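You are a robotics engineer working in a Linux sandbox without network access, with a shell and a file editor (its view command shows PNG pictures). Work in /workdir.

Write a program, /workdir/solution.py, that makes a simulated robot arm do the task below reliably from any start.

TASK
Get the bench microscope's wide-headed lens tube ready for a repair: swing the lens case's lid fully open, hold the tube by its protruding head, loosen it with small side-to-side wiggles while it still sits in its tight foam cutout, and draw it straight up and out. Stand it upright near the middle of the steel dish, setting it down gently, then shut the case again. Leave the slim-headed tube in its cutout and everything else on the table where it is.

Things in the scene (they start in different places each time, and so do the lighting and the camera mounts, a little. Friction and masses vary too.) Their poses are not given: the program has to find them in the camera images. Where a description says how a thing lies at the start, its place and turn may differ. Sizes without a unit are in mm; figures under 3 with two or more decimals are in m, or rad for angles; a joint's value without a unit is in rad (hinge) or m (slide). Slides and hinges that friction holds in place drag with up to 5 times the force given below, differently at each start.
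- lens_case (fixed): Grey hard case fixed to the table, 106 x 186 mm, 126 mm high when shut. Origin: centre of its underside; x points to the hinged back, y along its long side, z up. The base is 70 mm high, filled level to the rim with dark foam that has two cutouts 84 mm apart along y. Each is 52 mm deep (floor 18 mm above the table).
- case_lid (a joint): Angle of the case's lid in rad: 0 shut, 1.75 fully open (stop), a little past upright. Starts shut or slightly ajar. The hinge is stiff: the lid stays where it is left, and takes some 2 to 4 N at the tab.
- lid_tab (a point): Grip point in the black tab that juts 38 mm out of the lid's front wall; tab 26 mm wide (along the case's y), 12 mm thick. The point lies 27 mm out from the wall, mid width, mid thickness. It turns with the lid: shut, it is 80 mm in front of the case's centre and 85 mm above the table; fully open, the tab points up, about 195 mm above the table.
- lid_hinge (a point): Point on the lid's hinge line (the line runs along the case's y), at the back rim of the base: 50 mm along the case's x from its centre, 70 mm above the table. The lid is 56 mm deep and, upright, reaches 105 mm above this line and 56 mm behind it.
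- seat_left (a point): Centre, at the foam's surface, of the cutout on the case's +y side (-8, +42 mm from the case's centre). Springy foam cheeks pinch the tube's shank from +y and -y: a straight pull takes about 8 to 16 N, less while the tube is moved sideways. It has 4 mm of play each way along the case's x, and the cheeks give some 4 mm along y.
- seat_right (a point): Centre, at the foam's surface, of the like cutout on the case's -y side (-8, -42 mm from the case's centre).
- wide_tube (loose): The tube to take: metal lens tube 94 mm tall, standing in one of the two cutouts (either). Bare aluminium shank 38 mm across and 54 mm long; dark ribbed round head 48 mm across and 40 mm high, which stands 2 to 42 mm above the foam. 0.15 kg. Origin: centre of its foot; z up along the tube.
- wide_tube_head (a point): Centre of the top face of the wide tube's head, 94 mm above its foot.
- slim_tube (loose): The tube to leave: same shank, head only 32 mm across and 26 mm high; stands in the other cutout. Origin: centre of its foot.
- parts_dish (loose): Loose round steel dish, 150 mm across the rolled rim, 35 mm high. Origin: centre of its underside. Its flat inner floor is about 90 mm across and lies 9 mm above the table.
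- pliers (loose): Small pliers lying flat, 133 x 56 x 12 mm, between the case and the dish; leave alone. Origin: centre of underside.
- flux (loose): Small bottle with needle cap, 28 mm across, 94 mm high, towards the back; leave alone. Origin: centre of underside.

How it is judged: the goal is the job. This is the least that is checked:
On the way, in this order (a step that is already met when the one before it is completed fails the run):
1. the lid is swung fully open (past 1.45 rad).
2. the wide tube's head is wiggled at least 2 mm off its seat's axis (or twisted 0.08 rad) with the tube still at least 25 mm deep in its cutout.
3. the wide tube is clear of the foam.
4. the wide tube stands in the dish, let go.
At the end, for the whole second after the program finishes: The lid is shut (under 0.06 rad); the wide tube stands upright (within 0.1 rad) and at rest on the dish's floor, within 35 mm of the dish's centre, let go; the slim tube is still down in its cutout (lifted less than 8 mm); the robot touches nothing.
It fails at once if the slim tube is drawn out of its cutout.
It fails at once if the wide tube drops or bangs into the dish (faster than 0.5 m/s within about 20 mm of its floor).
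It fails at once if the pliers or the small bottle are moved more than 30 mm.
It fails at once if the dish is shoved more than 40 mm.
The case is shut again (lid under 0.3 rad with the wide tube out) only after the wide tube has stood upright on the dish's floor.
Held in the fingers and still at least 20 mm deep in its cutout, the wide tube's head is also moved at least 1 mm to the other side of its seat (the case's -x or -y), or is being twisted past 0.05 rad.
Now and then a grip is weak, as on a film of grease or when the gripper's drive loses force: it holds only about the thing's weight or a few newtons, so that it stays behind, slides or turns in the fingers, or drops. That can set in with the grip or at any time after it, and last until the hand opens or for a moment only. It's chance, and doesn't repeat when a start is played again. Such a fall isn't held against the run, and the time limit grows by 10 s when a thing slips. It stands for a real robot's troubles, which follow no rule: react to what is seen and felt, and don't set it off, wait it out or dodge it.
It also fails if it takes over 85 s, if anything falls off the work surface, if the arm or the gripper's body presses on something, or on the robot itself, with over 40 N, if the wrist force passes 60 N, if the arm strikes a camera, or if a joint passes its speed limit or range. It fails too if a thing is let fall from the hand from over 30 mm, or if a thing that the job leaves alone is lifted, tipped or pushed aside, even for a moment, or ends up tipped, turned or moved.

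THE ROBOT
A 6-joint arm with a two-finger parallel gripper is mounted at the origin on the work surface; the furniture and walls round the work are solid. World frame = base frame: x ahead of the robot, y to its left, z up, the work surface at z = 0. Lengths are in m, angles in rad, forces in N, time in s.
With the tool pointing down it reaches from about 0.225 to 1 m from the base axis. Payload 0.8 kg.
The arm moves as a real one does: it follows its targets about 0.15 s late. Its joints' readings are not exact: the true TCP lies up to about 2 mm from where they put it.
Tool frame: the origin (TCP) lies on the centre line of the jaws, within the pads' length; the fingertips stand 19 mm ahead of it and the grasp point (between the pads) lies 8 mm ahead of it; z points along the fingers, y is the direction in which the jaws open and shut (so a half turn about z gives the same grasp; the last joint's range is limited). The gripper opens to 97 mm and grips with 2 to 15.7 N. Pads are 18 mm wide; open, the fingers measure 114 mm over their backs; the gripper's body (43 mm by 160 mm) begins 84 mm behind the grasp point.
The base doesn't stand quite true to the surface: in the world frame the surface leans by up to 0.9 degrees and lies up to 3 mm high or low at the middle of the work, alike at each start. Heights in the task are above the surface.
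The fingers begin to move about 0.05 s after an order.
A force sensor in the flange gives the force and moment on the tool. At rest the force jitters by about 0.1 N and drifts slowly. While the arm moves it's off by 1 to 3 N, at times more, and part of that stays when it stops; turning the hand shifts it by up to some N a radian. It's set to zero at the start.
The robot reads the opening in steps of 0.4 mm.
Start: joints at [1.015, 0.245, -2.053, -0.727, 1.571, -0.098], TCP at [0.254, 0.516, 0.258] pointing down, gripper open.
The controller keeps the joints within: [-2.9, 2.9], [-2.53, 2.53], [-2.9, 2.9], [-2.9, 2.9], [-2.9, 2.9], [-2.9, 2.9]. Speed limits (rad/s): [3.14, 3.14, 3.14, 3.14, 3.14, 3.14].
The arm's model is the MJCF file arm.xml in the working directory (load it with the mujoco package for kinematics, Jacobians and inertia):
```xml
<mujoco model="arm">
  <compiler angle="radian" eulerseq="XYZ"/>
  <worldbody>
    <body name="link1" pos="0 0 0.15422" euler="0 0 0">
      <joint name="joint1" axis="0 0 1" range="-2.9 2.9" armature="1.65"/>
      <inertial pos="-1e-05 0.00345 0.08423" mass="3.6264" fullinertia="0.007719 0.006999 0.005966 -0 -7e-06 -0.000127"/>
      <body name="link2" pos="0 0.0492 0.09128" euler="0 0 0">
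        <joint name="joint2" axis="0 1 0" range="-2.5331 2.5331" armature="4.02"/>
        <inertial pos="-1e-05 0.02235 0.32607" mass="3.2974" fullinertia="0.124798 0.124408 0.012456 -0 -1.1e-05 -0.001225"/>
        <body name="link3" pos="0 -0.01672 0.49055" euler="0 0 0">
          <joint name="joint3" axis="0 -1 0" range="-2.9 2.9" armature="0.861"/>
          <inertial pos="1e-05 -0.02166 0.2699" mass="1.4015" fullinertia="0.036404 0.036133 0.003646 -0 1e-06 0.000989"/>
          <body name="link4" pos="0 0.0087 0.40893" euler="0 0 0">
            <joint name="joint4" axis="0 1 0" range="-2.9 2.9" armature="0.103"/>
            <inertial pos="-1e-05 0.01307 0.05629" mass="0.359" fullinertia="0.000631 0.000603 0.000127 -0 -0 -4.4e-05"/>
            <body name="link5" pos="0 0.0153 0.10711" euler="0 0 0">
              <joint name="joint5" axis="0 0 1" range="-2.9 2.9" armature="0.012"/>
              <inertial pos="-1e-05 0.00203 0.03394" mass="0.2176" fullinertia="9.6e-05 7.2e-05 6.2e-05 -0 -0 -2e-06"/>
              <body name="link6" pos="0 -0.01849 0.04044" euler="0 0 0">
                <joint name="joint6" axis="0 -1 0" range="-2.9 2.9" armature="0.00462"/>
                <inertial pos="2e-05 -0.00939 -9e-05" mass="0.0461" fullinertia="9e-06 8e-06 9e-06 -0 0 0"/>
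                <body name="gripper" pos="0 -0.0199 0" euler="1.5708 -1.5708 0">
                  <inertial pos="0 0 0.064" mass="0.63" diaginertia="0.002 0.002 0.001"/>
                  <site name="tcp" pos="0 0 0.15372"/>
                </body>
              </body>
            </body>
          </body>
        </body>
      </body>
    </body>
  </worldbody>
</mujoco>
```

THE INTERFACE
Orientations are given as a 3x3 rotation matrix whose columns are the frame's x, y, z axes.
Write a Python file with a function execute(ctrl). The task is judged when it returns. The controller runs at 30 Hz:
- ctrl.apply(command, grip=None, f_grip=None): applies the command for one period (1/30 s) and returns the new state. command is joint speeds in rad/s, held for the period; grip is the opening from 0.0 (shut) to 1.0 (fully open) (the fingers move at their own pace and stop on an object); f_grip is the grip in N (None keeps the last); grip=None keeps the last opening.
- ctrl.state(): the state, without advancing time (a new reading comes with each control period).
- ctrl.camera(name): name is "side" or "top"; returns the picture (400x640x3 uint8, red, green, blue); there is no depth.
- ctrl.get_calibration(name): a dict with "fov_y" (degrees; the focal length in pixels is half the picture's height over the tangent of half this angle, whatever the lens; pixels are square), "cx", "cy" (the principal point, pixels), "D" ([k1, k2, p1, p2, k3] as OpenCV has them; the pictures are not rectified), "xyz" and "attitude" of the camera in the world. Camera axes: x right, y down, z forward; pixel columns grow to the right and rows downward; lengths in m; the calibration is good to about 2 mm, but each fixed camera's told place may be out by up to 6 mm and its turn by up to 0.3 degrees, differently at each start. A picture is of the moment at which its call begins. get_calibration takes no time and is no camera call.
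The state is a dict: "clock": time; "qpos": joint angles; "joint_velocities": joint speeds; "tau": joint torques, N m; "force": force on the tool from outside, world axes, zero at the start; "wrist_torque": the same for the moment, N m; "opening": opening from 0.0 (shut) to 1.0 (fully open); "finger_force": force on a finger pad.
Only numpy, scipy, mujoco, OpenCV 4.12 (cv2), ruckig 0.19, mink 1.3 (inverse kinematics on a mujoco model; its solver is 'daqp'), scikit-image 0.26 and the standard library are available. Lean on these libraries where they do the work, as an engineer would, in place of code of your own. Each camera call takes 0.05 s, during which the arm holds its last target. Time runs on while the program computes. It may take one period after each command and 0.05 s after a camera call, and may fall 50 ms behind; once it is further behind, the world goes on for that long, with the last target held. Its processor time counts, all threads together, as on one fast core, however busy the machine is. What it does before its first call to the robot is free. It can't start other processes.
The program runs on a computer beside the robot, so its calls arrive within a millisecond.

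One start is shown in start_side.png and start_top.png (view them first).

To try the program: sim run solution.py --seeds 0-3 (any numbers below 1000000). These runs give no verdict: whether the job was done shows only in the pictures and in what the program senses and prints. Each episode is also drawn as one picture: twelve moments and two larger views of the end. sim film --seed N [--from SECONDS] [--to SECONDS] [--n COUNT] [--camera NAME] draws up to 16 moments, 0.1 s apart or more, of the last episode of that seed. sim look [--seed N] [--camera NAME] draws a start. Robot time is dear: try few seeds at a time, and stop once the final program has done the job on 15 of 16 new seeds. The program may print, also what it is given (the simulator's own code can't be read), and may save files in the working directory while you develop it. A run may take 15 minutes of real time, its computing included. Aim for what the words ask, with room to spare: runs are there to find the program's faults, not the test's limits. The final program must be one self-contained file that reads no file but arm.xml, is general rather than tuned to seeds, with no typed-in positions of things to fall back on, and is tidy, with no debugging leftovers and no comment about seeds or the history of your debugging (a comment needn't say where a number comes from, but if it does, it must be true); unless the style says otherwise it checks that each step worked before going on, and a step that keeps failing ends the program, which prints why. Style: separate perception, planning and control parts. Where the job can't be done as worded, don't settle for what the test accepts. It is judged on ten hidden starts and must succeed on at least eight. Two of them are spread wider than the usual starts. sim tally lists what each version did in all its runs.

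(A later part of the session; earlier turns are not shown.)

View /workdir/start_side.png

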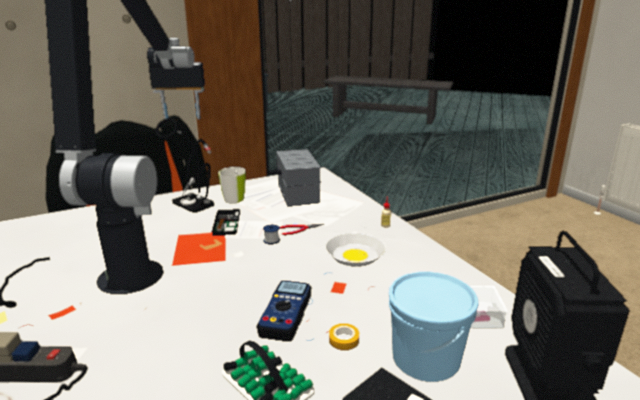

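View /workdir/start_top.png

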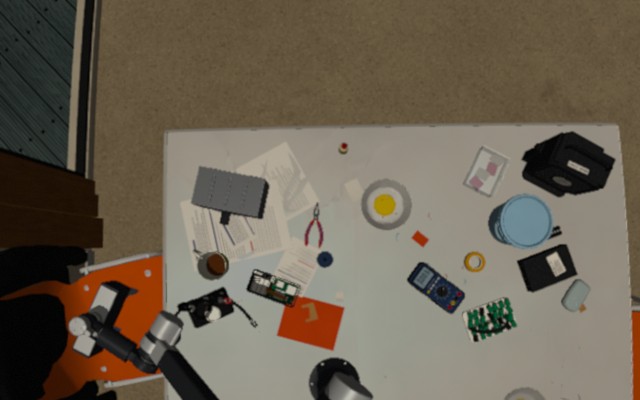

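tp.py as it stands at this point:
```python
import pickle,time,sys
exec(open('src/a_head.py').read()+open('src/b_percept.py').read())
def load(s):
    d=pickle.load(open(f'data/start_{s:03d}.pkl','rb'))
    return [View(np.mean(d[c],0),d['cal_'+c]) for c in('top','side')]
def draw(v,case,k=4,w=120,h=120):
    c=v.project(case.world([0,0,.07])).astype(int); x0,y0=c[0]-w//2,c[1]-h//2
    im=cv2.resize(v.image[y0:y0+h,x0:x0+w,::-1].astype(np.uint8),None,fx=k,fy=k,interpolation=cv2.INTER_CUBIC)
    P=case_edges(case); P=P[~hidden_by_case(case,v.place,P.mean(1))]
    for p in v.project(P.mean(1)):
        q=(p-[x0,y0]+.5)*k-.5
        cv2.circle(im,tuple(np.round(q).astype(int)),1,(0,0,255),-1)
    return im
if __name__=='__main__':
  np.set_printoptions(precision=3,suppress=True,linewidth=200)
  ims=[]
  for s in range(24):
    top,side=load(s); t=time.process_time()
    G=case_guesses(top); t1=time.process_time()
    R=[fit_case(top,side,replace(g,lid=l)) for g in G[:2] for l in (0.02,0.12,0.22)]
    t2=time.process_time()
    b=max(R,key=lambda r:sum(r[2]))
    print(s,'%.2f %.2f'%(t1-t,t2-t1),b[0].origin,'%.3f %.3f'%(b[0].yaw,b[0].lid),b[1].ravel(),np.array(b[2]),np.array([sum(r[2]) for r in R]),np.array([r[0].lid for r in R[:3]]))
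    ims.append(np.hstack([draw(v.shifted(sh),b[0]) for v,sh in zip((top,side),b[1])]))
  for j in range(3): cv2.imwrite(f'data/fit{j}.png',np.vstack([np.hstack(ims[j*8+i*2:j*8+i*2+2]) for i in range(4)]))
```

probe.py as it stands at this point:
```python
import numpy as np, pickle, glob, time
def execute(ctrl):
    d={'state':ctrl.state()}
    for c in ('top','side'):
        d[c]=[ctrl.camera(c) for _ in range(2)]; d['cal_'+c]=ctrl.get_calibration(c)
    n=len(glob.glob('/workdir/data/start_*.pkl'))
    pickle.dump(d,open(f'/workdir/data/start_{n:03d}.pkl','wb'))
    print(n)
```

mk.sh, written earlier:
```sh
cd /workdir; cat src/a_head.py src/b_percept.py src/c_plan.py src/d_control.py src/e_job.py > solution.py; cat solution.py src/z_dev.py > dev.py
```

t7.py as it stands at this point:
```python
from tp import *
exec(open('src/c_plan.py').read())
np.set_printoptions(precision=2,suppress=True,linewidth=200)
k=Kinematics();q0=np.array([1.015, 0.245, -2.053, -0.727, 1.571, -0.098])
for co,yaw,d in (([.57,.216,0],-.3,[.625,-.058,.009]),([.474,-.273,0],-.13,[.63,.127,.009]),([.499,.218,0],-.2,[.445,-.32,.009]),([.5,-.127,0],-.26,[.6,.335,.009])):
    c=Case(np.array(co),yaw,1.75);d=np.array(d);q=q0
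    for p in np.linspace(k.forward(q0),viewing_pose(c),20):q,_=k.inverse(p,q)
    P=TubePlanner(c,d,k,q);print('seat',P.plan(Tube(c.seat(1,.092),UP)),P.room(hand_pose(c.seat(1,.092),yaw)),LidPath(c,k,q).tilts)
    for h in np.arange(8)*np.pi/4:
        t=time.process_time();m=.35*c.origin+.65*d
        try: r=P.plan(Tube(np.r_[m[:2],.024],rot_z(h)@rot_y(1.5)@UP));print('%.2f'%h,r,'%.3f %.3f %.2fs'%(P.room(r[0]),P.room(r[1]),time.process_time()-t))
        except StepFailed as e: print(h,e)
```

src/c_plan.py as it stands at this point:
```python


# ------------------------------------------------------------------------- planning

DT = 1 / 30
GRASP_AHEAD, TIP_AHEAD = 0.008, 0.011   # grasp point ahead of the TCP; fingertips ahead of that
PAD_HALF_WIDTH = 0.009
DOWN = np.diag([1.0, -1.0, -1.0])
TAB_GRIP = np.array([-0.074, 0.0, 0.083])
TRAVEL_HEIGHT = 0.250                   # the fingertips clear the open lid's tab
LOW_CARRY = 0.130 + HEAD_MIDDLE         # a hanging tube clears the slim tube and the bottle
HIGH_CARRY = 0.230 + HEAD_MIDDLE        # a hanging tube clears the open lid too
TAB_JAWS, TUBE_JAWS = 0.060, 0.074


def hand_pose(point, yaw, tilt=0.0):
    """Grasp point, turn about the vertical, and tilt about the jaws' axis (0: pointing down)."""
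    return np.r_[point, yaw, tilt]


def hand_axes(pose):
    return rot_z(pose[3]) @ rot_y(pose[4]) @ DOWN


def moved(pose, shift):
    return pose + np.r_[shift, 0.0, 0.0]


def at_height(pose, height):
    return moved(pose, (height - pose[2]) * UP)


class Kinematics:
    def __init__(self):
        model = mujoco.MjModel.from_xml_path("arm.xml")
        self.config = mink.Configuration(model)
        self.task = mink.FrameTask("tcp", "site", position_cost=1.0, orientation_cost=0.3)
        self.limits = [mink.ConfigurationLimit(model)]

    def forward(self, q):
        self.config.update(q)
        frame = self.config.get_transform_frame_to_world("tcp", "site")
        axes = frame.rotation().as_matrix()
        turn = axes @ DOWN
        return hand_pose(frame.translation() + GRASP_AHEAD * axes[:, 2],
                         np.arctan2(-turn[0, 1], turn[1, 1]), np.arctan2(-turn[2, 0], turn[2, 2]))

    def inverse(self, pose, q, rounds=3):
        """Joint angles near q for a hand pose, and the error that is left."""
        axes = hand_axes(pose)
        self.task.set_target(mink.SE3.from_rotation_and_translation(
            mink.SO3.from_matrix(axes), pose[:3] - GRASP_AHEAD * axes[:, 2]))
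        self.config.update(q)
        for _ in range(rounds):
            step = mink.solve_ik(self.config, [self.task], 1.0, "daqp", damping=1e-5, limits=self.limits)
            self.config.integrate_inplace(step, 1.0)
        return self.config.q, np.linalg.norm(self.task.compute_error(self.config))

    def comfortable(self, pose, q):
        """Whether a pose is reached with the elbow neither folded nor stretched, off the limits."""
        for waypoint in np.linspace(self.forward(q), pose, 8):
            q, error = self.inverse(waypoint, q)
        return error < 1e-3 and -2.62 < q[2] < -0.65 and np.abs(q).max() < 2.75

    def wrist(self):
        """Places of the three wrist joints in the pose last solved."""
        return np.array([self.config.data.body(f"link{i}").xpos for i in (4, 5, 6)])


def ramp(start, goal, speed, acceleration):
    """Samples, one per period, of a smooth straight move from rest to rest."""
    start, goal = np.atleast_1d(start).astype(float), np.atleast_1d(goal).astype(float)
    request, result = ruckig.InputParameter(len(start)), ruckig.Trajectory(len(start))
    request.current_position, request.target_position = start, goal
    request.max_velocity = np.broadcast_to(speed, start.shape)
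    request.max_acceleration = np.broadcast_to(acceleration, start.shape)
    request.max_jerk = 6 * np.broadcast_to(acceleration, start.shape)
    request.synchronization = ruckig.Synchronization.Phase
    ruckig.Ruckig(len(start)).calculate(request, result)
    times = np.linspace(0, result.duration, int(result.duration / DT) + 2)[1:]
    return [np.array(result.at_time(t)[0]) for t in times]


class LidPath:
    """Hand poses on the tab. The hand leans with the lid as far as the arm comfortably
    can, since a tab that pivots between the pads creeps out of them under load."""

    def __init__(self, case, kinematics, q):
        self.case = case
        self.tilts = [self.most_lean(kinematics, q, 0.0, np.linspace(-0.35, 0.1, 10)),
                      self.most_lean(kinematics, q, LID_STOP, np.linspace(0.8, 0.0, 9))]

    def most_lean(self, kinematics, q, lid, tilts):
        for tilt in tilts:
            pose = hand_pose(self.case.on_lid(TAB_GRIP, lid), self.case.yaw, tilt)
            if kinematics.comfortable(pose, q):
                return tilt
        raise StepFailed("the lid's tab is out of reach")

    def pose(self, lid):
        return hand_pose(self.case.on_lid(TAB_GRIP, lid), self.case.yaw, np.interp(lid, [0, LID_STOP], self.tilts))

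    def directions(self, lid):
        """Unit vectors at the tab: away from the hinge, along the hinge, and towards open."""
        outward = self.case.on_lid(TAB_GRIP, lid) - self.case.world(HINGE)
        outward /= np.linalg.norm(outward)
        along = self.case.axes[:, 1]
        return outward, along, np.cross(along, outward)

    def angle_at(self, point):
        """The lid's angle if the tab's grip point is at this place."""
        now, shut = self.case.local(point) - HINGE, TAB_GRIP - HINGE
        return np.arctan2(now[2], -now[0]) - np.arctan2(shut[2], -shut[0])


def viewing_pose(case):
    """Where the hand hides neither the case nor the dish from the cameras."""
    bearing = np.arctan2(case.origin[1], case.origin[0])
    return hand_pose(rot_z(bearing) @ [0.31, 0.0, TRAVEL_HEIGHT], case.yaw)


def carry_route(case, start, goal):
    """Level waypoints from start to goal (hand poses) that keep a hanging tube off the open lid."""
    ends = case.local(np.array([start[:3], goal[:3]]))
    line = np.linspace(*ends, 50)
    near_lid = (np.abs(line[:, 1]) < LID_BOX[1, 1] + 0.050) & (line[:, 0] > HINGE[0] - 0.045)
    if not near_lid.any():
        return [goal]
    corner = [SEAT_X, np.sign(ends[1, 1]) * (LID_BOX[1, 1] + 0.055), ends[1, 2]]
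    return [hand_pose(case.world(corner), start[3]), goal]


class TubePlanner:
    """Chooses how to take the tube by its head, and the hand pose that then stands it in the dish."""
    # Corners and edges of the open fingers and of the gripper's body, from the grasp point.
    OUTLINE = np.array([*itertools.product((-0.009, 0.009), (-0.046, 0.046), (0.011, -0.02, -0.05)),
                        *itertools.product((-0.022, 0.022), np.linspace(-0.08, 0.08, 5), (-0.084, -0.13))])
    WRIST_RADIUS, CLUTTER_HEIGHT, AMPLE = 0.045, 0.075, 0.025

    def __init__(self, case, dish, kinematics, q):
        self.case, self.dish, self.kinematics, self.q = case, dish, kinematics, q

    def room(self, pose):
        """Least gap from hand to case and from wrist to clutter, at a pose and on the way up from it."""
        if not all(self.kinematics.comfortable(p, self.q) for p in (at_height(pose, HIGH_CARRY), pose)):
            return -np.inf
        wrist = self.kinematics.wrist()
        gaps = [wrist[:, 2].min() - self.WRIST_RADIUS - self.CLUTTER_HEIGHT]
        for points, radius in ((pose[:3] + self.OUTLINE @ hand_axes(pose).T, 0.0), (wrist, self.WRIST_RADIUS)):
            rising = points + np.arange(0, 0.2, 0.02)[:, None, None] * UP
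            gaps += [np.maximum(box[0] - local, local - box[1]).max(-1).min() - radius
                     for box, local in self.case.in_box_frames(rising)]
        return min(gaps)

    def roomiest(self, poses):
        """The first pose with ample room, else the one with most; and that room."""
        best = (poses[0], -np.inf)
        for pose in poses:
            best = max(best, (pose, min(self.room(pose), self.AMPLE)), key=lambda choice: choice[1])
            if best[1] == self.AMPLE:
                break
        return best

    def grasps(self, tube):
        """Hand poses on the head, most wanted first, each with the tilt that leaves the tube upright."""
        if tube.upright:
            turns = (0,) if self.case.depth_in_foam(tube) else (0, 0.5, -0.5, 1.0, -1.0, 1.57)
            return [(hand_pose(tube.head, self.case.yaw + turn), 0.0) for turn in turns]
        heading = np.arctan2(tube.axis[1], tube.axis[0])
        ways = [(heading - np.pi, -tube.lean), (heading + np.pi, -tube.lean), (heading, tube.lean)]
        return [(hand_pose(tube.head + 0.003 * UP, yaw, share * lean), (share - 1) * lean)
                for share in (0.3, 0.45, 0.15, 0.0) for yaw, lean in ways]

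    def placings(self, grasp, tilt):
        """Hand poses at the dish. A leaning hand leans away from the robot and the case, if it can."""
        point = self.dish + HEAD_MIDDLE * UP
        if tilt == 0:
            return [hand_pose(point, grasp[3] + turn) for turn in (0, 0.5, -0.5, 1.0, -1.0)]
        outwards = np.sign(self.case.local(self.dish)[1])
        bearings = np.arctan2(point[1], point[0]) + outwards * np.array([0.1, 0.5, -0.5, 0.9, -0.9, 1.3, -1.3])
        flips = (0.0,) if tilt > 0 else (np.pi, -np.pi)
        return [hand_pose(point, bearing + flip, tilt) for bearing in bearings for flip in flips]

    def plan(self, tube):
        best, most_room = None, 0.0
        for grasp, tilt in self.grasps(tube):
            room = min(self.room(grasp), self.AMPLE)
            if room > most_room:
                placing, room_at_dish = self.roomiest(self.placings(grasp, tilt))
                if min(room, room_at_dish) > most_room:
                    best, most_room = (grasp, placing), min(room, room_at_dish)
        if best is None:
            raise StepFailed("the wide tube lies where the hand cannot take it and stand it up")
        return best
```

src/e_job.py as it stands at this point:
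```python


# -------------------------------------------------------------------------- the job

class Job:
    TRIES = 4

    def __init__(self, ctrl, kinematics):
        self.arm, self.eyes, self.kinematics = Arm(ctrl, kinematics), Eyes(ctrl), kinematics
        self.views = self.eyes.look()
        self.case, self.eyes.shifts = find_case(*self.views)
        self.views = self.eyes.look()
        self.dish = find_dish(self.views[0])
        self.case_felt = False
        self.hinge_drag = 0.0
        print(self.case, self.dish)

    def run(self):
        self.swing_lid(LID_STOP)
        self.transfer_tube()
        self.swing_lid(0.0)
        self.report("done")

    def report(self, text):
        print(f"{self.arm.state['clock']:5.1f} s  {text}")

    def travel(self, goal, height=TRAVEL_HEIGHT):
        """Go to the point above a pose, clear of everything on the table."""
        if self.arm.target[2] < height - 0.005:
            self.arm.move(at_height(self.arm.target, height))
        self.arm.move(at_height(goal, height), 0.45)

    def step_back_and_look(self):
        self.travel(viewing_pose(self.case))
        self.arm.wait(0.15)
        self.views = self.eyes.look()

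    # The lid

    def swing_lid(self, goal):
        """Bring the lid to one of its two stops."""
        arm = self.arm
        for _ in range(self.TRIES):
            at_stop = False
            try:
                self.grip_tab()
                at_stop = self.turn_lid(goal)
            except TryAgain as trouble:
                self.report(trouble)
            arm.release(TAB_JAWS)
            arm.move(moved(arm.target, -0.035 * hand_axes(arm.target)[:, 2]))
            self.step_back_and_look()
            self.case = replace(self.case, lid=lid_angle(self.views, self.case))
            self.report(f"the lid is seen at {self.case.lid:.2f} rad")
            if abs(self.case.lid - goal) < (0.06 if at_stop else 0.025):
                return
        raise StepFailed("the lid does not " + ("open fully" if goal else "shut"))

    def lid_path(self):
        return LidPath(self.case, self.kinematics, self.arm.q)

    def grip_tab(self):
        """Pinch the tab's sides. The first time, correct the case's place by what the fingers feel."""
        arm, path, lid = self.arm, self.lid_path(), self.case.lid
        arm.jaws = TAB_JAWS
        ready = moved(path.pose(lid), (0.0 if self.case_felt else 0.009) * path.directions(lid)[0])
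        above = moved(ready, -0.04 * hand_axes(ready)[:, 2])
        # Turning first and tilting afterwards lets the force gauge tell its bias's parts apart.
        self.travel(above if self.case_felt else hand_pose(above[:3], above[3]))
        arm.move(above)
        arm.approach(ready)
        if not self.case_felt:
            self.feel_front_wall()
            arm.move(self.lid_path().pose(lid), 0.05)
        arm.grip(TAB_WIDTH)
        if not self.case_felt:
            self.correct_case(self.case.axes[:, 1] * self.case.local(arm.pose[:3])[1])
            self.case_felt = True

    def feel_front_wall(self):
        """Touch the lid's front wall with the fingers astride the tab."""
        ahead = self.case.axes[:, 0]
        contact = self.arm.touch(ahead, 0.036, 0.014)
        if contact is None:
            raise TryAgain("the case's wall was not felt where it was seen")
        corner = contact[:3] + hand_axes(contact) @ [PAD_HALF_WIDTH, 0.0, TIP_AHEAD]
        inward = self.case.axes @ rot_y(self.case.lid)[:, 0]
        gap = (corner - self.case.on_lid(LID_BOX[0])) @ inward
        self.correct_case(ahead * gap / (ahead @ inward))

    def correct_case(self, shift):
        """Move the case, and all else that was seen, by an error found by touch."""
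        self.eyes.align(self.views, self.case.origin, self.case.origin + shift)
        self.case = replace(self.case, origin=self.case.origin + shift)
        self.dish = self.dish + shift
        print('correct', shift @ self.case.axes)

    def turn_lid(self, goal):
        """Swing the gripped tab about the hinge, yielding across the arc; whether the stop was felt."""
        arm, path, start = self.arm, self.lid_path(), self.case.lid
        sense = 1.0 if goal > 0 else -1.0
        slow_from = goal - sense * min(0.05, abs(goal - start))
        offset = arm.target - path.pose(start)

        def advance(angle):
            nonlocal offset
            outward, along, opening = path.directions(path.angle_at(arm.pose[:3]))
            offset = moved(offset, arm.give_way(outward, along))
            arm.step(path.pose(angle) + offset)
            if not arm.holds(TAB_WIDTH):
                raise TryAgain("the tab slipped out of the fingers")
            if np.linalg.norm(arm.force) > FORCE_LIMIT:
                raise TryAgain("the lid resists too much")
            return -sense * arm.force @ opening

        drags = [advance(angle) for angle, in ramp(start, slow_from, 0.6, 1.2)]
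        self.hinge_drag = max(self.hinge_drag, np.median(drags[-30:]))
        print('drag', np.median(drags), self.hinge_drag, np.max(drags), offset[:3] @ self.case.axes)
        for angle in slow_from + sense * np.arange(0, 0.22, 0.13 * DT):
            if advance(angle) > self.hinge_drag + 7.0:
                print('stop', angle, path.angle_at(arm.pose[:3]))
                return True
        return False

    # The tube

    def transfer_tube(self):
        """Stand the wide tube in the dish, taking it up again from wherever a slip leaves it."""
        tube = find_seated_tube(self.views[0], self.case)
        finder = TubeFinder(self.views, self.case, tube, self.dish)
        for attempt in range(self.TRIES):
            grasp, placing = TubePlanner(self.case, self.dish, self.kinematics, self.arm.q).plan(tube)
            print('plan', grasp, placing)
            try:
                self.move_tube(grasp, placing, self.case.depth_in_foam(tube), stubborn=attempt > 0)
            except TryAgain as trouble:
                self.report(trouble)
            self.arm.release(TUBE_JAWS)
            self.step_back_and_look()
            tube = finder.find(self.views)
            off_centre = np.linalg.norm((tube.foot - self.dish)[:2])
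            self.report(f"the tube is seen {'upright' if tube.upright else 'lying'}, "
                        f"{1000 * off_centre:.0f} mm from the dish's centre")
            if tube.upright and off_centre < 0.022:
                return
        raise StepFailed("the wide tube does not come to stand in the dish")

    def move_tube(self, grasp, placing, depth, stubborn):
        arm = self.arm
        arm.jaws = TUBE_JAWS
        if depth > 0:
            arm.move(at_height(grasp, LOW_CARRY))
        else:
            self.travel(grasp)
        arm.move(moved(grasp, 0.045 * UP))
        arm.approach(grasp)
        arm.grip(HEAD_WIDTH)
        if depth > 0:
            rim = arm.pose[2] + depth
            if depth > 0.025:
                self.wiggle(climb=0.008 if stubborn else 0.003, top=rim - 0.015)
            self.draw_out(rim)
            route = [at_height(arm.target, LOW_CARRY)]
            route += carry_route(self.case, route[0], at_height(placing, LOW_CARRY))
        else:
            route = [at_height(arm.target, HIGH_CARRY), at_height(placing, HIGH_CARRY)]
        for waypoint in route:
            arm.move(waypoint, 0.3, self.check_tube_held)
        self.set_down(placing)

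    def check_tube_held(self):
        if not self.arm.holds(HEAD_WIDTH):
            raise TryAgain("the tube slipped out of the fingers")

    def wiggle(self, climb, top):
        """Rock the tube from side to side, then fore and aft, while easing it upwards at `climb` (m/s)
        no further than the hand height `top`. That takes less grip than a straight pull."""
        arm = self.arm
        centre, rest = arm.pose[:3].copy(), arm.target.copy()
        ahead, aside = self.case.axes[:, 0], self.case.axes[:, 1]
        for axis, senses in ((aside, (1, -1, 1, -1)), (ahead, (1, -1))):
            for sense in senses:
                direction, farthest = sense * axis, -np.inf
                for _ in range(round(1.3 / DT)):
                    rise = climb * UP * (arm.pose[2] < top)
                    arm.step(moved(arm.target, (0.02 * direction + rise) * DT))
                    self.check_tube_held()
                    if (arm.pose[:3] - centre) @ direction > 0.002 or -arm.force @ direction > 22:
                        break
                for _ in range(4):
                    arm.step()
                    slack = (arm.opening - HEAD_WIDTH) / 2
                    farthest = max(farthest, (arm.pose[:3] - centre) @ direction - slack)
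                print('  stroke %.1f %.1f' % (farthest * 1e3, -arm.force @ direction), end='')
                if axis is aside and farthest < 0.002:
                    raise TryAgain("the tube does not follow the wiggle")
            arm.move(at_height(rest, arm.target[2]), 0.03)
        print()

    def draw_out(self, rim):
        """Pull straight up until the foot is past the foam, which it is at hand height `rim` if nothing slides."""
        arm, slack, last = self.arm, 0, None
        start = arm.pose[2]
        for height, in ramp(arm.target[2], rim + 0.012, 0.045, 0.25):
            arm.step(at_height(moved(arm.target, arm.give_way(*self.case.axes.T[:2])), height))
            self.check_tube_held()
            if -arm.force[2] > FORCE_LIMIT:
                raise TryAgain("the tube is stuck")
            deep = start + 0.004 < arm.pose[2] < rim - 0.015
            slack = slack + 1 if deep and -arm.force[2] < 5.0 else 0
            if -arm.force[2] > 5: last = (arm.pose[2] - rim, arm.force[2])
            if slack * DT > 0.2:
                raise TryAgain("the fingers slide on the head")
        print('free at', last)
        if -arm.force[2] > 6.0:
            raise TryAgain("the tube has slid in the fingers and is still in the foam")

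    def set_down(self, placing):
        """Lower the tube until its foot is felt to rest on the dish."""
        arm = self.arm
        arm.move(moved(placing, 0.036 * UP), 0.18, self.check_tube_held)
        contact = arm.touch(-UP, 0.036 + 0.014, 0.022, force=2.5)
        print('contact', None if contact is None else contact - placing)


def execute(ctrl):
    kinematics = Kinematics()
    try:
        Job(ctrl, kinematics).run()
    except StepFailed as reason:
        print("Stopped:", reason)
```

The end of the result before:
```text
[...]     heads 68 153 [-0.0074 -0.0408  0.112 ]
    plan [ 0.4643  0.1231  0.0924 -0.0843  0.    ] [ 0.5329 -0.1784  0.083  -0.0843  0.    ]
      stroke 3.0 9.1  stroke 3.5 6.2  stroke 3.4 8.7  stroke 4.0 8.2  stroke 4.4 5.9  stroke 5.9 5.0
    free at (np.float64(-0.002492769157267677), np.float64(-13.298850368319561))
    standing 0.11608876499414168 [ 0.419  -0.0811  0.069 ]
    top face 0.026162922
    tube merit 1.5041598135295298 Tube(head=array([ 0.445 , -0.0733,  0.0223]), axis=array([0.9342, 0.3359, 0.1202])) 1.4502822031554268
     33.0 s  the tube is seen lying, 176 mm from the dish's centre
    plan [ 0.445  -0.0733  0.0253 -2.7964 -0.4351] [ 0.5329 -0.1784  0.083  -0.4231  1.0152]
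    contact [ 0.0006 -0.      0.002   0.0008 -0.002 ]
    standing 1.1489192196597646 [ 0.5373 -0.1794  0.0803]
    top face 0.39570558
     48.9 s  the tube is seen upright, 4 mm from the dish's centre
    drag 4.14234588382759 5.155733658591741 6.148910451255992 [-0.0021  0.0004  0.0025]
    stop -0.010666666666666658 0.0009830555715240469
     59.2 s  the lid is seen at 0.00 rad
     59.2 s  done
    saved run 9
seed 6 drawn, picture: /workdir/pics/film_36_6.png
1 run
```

```bash
cd /workdir; sim film --seed 6 --from 34 --to 49 --n 16; python pl.py data/run_8.pkl 8 42; sim tally | tail -3
```

View /workdir/data/plot.png

```text
picture: /workdir/pics/part_0_6.png
version 7, exp.py: 1 runs, on seeds 9; peak wrist force 15 N, highest fall 0 mm, largest shift of a thing to be left alone 0 mm
version 8, exp.py: 1 runs, on seeds 6; peak wrist force 22 N, highest fall 3 mm, largest shift of a thing to be left alone 0 mm
The program as it stands hasn't run.
```

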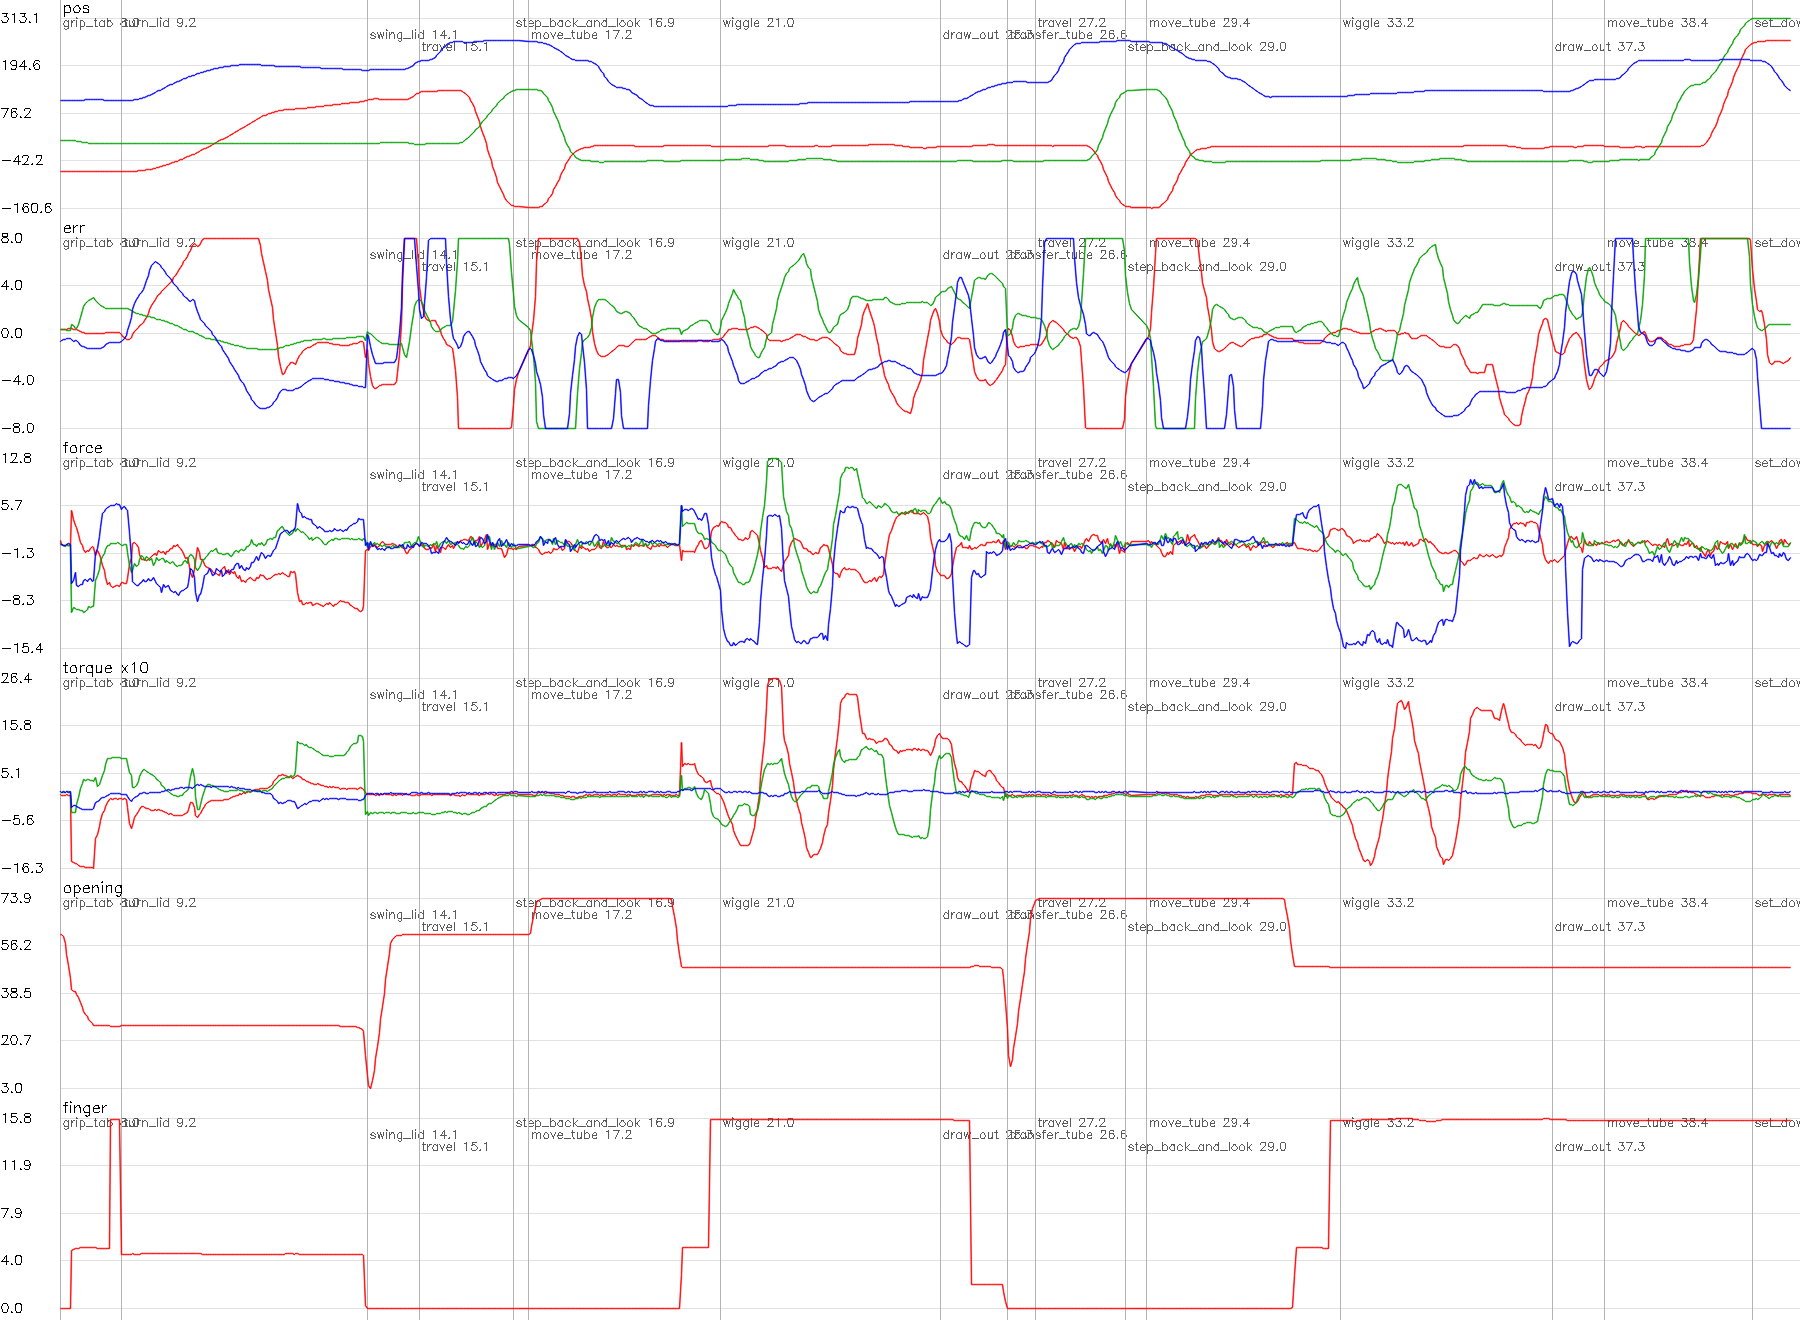

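View /workdir/pics/part_0_6.png

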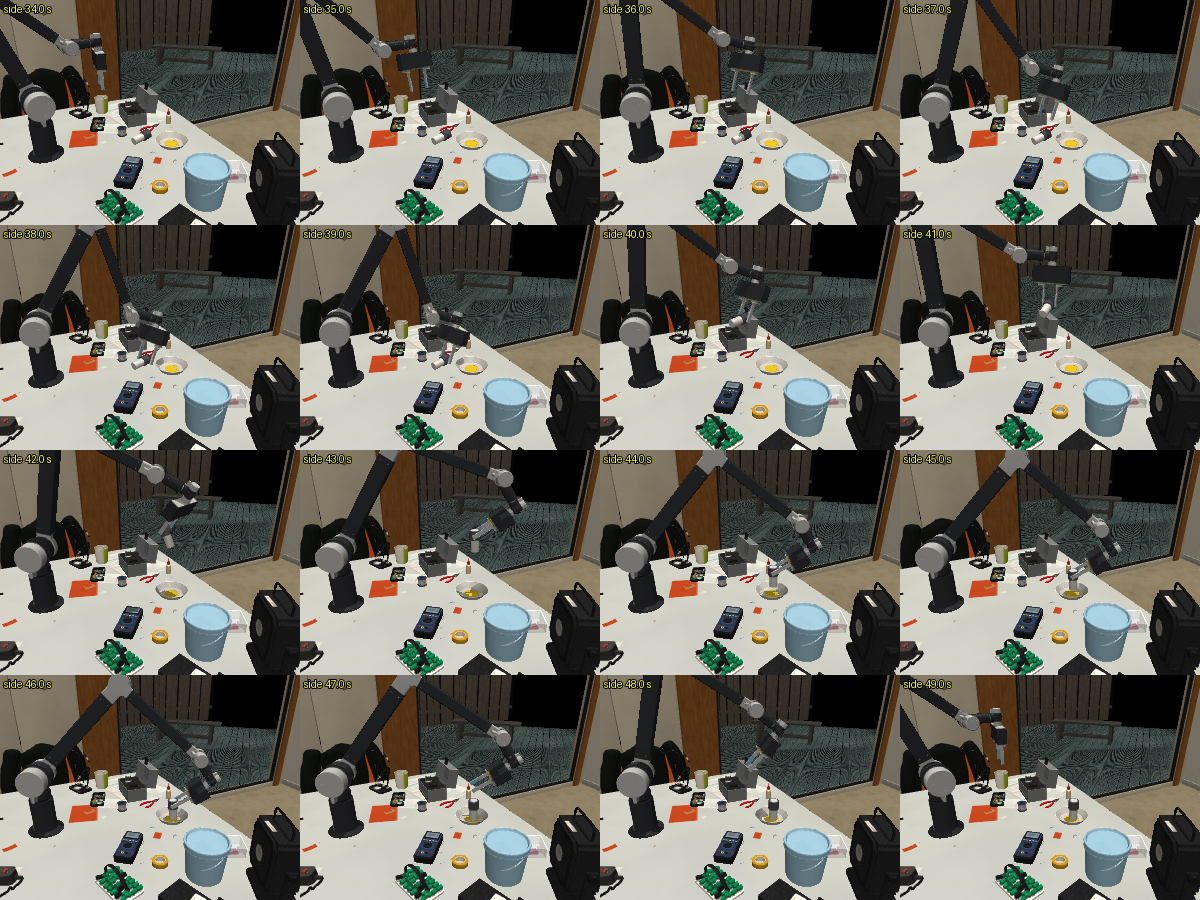

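```bash
cd /workdir; python - <<'E'
s=open('src/c_plan.py').read()
s=s.replace("0.060, 0.074","0.060, 0.070").replace("tube.head + 0.003 * UP","tube.head + 0.004 * UP").replace("(-0.046, 0.046)","(-0.044, 0.044)")
open('src/c_plan.py','w').write(s)
s=open('src/e_job.py').read()
s=s.replace('''            tube = finder.find(self.views)
''','''            tube = self.tube_at_rest(finder)
''')
s=s.replace('''                return
        raise StepFailed("the wide tube does not come to stand in the dish")
''','''                return
            if off_centre > DISH_RADIUS + TUBE_HEIGHT:   # it may have knocked the dish, and hides none of it
                self.dish = find_dish(self.views[0])
        raise StepFailed("the wide tube does not come to stand in the dish")

    def tube_at_rest(self, finder):
        """The tube's pose; one that has fallen over is watched until it stops rolling."""
        tube = finder.find(self.views)
        for _ in range(0 if tube.upright else 6):
            self.arm.wait(0.1)
            self.views = self.eyes.look()
            before, tube = tube, finder.find(self.views)
            if np.linalg.norm((tube.head - before.head)[:2]) < 0.003:
                break
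        return tube
''')
open('src/e_job.py','w').write(s)
E
sh mk.sh
cat > src/f4.py <<'E'
# test: the tube drops half way to the dish; side pictures at the ends of the wiggle's strokes
_ch=Job.check_tube_held
_n=[0]
def _check(self):
    arm=self.arm
    if _n[0]==0 and abs(self.case.local(arm.pose[:3])[1])>DROP_AT:
        _n[0]=1; arm.jaws=.056; arm.wait(.2); arm.jaws=0.0
    _ch(self)
Job.check_tube_held=_check
_w=Job.wiggle
def _wig(self,**k):
    arm=self.arm; st=arm.step; c=[0]; _REC['wig']=[]
    def step(t=None):
        st(t); c[0]=c[0]+1 if t is None else 0
        if c[0]==4: _REC['wig'].append((arm.pose.copy(),arm.ctrl.camera('side')))
    _REC['wig'].append((arm.pose.copy(),arm.ctrl.camera('side')))
    arm.step=step
    try: _w(self,**k)
    finally: del arm.step
Job.wiggle=_wig
E
(cat dev.py; echo "DROP_AT=0.2"; cat src/f4.py) > exp.py;  sim run exp.py --seeds 12-13
```

```text
seed 12: ran (59.67 s, 2.55 s of it while the program computed)
  peaks (forces smoothed over 0.04 s; joint_speed as a share of its limit): {'wrist_N': 16.26, 'joint_speed': 0.64}
  printed:
    Case(origin=array([ 0.4723, -0.2846, -0.0018]), yaw=np.float64(-0.19702574682710775), lid=np.float64(0.18378824862650397)) [0.545 0.325 0.009]
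    correct [0.0031 0.     0.    ]
    correct [ 0.     -0.0115  0.    ]
    drag 4.623712976155557 4.110211483997099 5.717229544870247 [ 0.001  -0.0008 -0.0048]
    stop 1.7563333333333333 1.7657681382680448
     16.2 s  the lid is seen at 1.75 rad
    heads 78 148 [-0.0063  0.0409  0.112 ]
    plan [ 0.4749 -0.2552  0.0902 -0.197   0.    ] [ 0.5458  0.3131  0.083  -0.197   0.    ]
      stroke 3.5 5.1  stroke 2.9 8.8  stroke 3.6 5.4  stroke 3.3 9.7  stroke 5.3 4.8  stroke 4.0 4.0
    free at (np.float64(-0.0022440577715941434), np.float64(-14.2015622249771))
     28.6 s  the tube slipped out of the fingers
    standing 0.19822080540475015 [0.5112 0.0408 0.0736]
    top face 0.008123994
    tube merit 1.4153033389297955 Tube(head=array([0.5181, 0.0674, 0.0199]), axis=array([0.1283, 0.9914, 0.0241])) 1.546678588969508
    standing 0.20148704808735973 [0.5113 0.0404 0.0737]
    top face 0.010402441
    tube merit 1.4188211577041105 Tube(head=array([0.5181, 0.0673, 0.0198]), axis=array([0.1184, 0.9928, 0.018 ])) 1.55283330066175
     31.3 s  the tube is seen lying, 321 mm from the dish's centre
    plan [ 0.5181  0.0673  0.0238 -1.6895 -0.4658] [0.5475 0.3125 0.083  0.6187 1.087 ]
    contact [ 0.0003  0.0003  0.0026  0.0006 -0.0012]
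    standing 1.202927426405478 [0.5505 0.3076 0.0807]
    top face 0.4490251
     46.5 s  the tube is seen upright, 6 mm from the dish's centre
    drag 3.4965526032696497 4.110211483997099 5.2635258909317155 [-0.0022  0.0002  0.0022]
    stop -0.040999999999999995 -0.0015955230758173955
     58.2 s  the lid is seen at 0.01 rad
     58.2 s  done
    saved run 10
seed 13: ran (58.73 s, 2.61 s of it while the program computed)
  peaks (forces smoothed over 0.04 s; joint_speed as a share of its limit): {'wrist_N': 18.75, 'joint_speed': 0.64}
  printed:
    Case(origin=array([ 0.59  , -0.2456, -0.0013]), yaw=np.float64(-0.14615975792699457), lid=np.float64(0.11208226762620413)) [0.5475 0.295  0.009 ]
    correct [-0.0007  0.      0.    ]
    correct [ 0.     -0.0038  0.    ]
    drag 7.551321693869948 6.2265826144362535 9.675620642685375 [ 0.0023 -0.0014 -0.0065]
    stop 1.778 1.7720422469118713
     15.5 s  the lid is seen at 1.75 rad
    heads 70 151 [-0.0063  0.0412  0.112 ]
    plan [ 0.5885 -0.2076  0.0907 -0.1462  0.    ] [ 0.5462  0.2913  0.083  -0.1462  0.    ]
      stroke 4.0 7.4  stroke 3.0 7.2  stroke 3.5 5.7  stroke 3.3 8.2  stroke 5.3 5.8  stroke 4.2 3.4
    free at (np.float64(-0.0009973691154344932), np.float64(-9.081870175579143))
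     27.9 s  the tube slipped out of the fingers
    standing 0.10889695333236424 [0.5579 0.1446 0.0691]
    top face -0.45378506
    tube merit 1.4616038907897433 Tube(head=array([0.5572, 0.1587, 0.0248]), axis=array([-0.0715,  0.9849,  0.1575])) 1.4126250278118841
    standing 0.10560526780904136 [0.5578 0.1316 0.0752]
    top face -0.13827896
    tube merit 1.460558982923448 Tube(head=array([0.5571, 0.1587, 0.025 ]), axis=array([-0.0684,  0.9844,  0.1619])) 1.4082103677032372
     30.8 s  the tube is seen lying, 206 mm from the dish's centre
    plan [ 0.5571  0.1587  0.029  -1.5014 -0.4225] [0.5475 0.2925 0.083  0.5907 0.9857]
    contact [ 0.0004  0.0004  0.0044  0.0008 -0.0018]
    standing 1.4278402319017407 [0.5529 0.2927 0.086 ]
    top face 0.39963377
     45.3 s  the tube is seen upright, 5 mm from the dish's centre
    drag 7.073570726138894 6.494825754848266 8.637201422893916 [-0.0041 -0.0008  0.0031]
    stop -0.08433333333333333 -0.01255973681953633
     57.2 s  the lid is seen at 0.00 rad
     57.2 s  done
    saved run 11
seed 12 drawn, picture: /workdir/pics/film_38_12.png
seed 13 drawn, picture: /workdir/pics/film_38_13.png
2 run
```

```bash
cd /workdir; sim tally | tail -2; cat > t9.py <<'E'
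from tp import *
np.set_printoptions(precision=2,suppress=True,linewidth=200)
rows=[]
for n in (10,11):
    S=pickle.load(open(f'data/run_{n}.pkl','rb'));l=S['looks'][2];case=Case(*S['case']);r=[]
    p0=S['wig'][0][0][:3];g0=None
    for pose,im in S['wig']:
        v=View(im,l['cal'][1]).shifted(l['shifts'][1]);c=v.project(p0).astype(int)
        r.append(cv2.resize(im[c[1]-20:c[1]+20,c[0]-20:c[0]+20,::-1],None,fx=6,fy=6,interpolation=cv2.INTER_CUBIC));r[-1][:,[40,200]]=(0,0,255)
        t=v.project(pose[:3]+[0,0,.02]);g=v.image.mean(-1)
        rowp=v.sample(np.stack([t[0]+np.arange(-14,14,.05),np.full(560,t[1])],-1)[None]).mean(-1)[0]
        br=np.flatnonzero(rowp>.5*(rowp.max()+rowp.min()));e=t[0]-14+.05*br[[0,-1]]
        if g0 is None:g0=e;t0=t
        print(n,'hand mm',(pose[:3]-p0)@case.axes*1e3,'expected px %.2f'%(t-t0)[0],'disc ends moved px',e-g0)
    rows.append(np.hstack(r))
cv2.imwrite('data/z.png',np.vstack(rows))
E
python t9.py
```

View /workdir/data/z.png

View /workdir/pics/film_38_12.png

```text
version 9, exp.py: 2 runs, on seeds 12-13; peak wrist force 19 N, highest fall 92 mm, largest shift of a thing to be left alone 4 mm
The program as it stands hasn't run.
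10 hand mm [0. 0. 0.] expected px 0.00 disc ends moved px [0. 0.]
10 hand mm [-0.62  3.52  0.36] expected px -0.74 disc ends moved px [-0.74 -0.74]
10 hand mm [-1.37 -2.91  0.8 ] expected px -0.17 disc ends moved px [-0.17 -0.17]
10 hand mm [-2.08  3.54  5.53] expected px -1.32 disc ends moved px [-1.32 -1.32]
10 hand mm [-0.3  -3.29  7.75] expected px 0.40 disc ends moved px [0.4 0.4]
10 hand mm [ 5.24 -1.73 10.51] expected px 2.56 disc ends moved px [2.56 2.56]
10 hand mm [-4.02 -2.56 15.07] expected px -1.23 disc ends moved px [ 4.72 -1.23]
11 hand mm [0. 0. 0.] expected px 0.00 disc ends moved px [0. 0.]
11 hand mm [-0.65  3.95  0.32] expected px -0.93 disc ends moved px [-0.83 -0.73]
11 hand mm [-1.59 -3.    0.83] expected px -0.07 disc ends moved px [0.33 0.13]
11 hand mm [-1.87  3.51  6.63] expected px -1.26 disc ends moved px [ -1.41 -11.86]
11 hand mm [ 0.49 -3.26  9.56] expected px 0.83 disc ends moved px [-5.57 -9.72]
11 hand mm [ 5.32 -2.06 12.18] expected px 2.48 disc ends moved px [-3.92 -7.97]
11 hand mm [-4.19 -2.79 16.9 ] expected px -0.98 disc ends moved px [ -7.38 -11.73]
```

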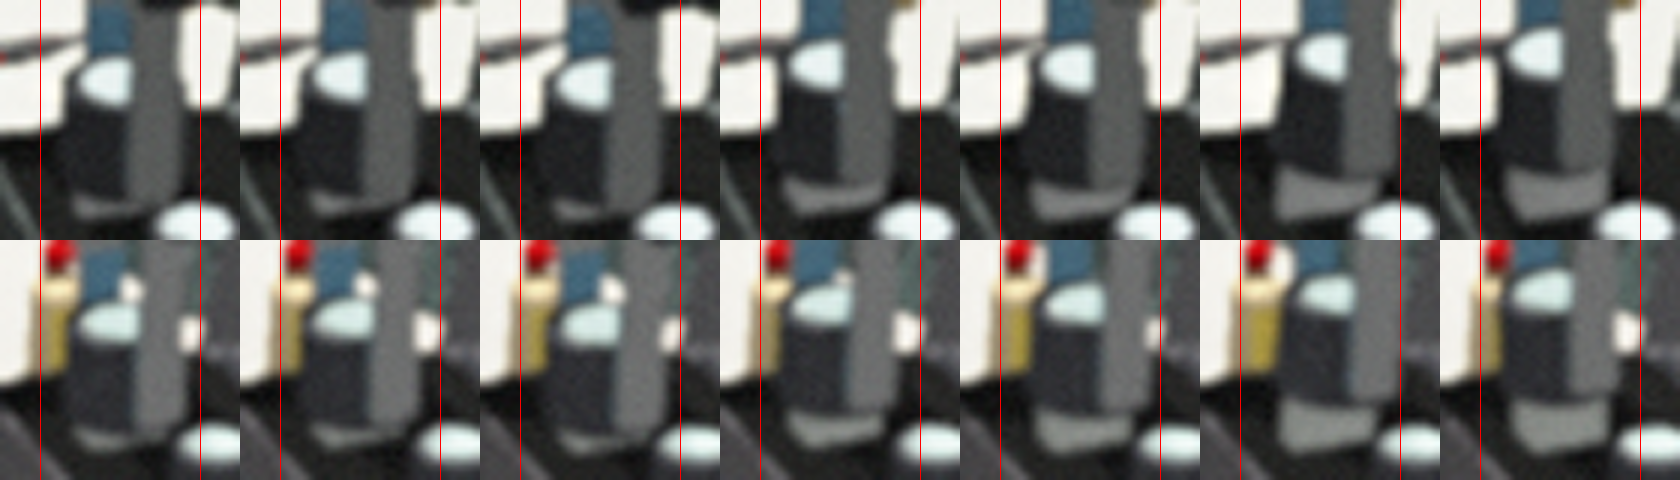

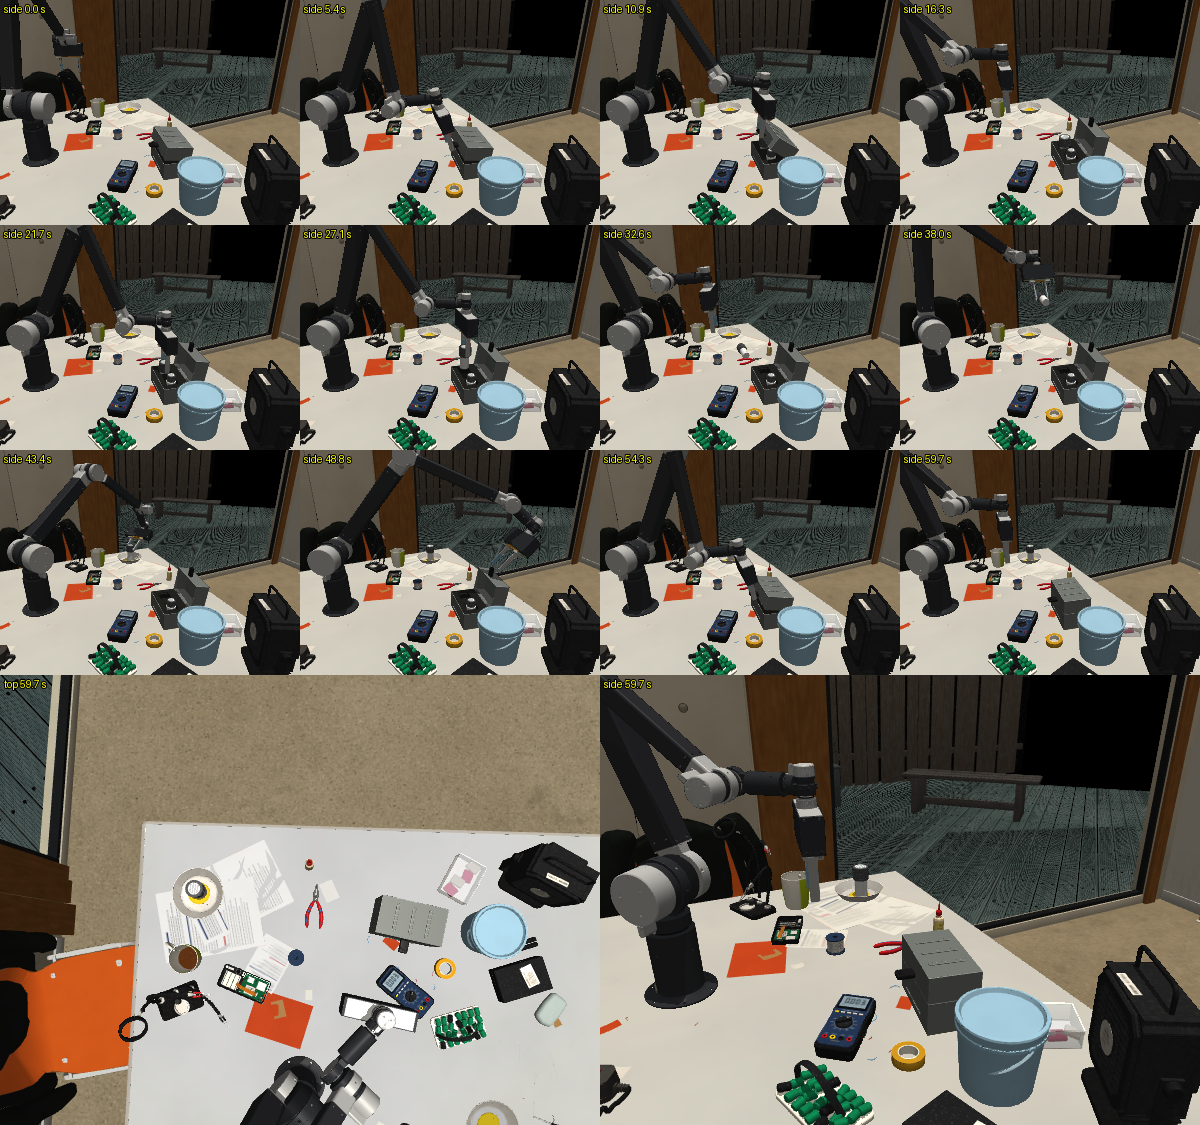

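```bash
cd /workdir; python - <<'E'
import pickle,numpy as np
for n in (10,11):
    S=pickle.load(open(f'data/run_{n}.pkl','rb'))
    for l in S['looks']:
        im=l['im'][0].astype(float)[175:250,290:360]; w=np.clip(im[...,0]-im[...,1:].max(-1)-25,0,None); yy,xx=np.mgrid[:75,:70]
        print(n,'%.1f'%l['t'],'pliers px %.2f %.2f'%((w*xx).sum()/w.sum(),(w*yy).sum()/w.sum()))
for n in range(4,12):
    L=pickle.load(open(f'data/run_{n}.pkl','rb'))['log']
    F=np.array([l[3]['force'] for l in L if l[0]=='set_down'])[-55:]
    W=np.array([l[3]['force'] for l in L if l[0]=='feel_front_wall'])[11:]
    print(n,'set-down noise %.2f'%np.abs(F[8:-4,2]).max(),F[-4:,2].round(1),'wall %.2f'%np.abs(W[:-5]).max(),W[-4:,0].round(1))
E
sim run probe.py --seeds 100-131 | grep -c ran
```

```text
10 0.1 pliers px 40.12 42.07
10 1.3 pliers px 40.13 42.07
10 16.3 pliers px 40.14 42.08
10 30.7 pliers px 41.49 41.91
10 31.4 pliers px 41.49 41.91
10 46.6 pliers px 41.48 41.91
10 58.3 pliers px 41.47 41.93
11 0.1 pliers px 51.51 52.91
11 1.3 pliers px 51.51 52.92
11 15.6 pliers px 51.52 52.92
11 30.1 pliers px 51.50 52.91
11 30.9 pliers px 51.48 52.92
11 45.4 pliers px 51.50 52.92
11 57.3 pliers px 51.51 52.93
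4 set-down noise 0.44 [ 0.5  0.4  4.6 10.9] wall 0.78 [-0.4 -1.2 -3.8 -5. ]
5 set-down noise 0.54 [-0.2 -0.1  4.7 11. ] wall 0.79 [-0.5 -1.2 -3.8 -3.8]
6 set-down noise 0.55 [0.1 1.1 6.7 8.8] wall 0.70 [ 0.2 -0.9 -3.8 -5.6]
7 set-down noise 0.71 [ 0.2 -0.   4.5  8.7] wall 0.95 [-0.2 -2.9 -4.3 -5. ]
8 set-down noise 0.78 [ 0.  -0.4  4.   7. ] wall 0.73 [ 0.2 -1.2 -3.4 -5.6]
9 set-down noise 0.81 [ 0.4  0.5  2.5 11.7] wall 0.86 [-0.6 -1.1 -3.4 -4.6]
10 set-down noise 1.04 [ 0.4  0.8  8.9 10.8] wall 0.84 [ 0.3 -2.2 -3.8 -5.2]
11 set-down noise 0.64 [ 0.5  0.1  5.  10.7] wall 0.84 [-0.1 -1.6 -4.7 -7.2]
32
```

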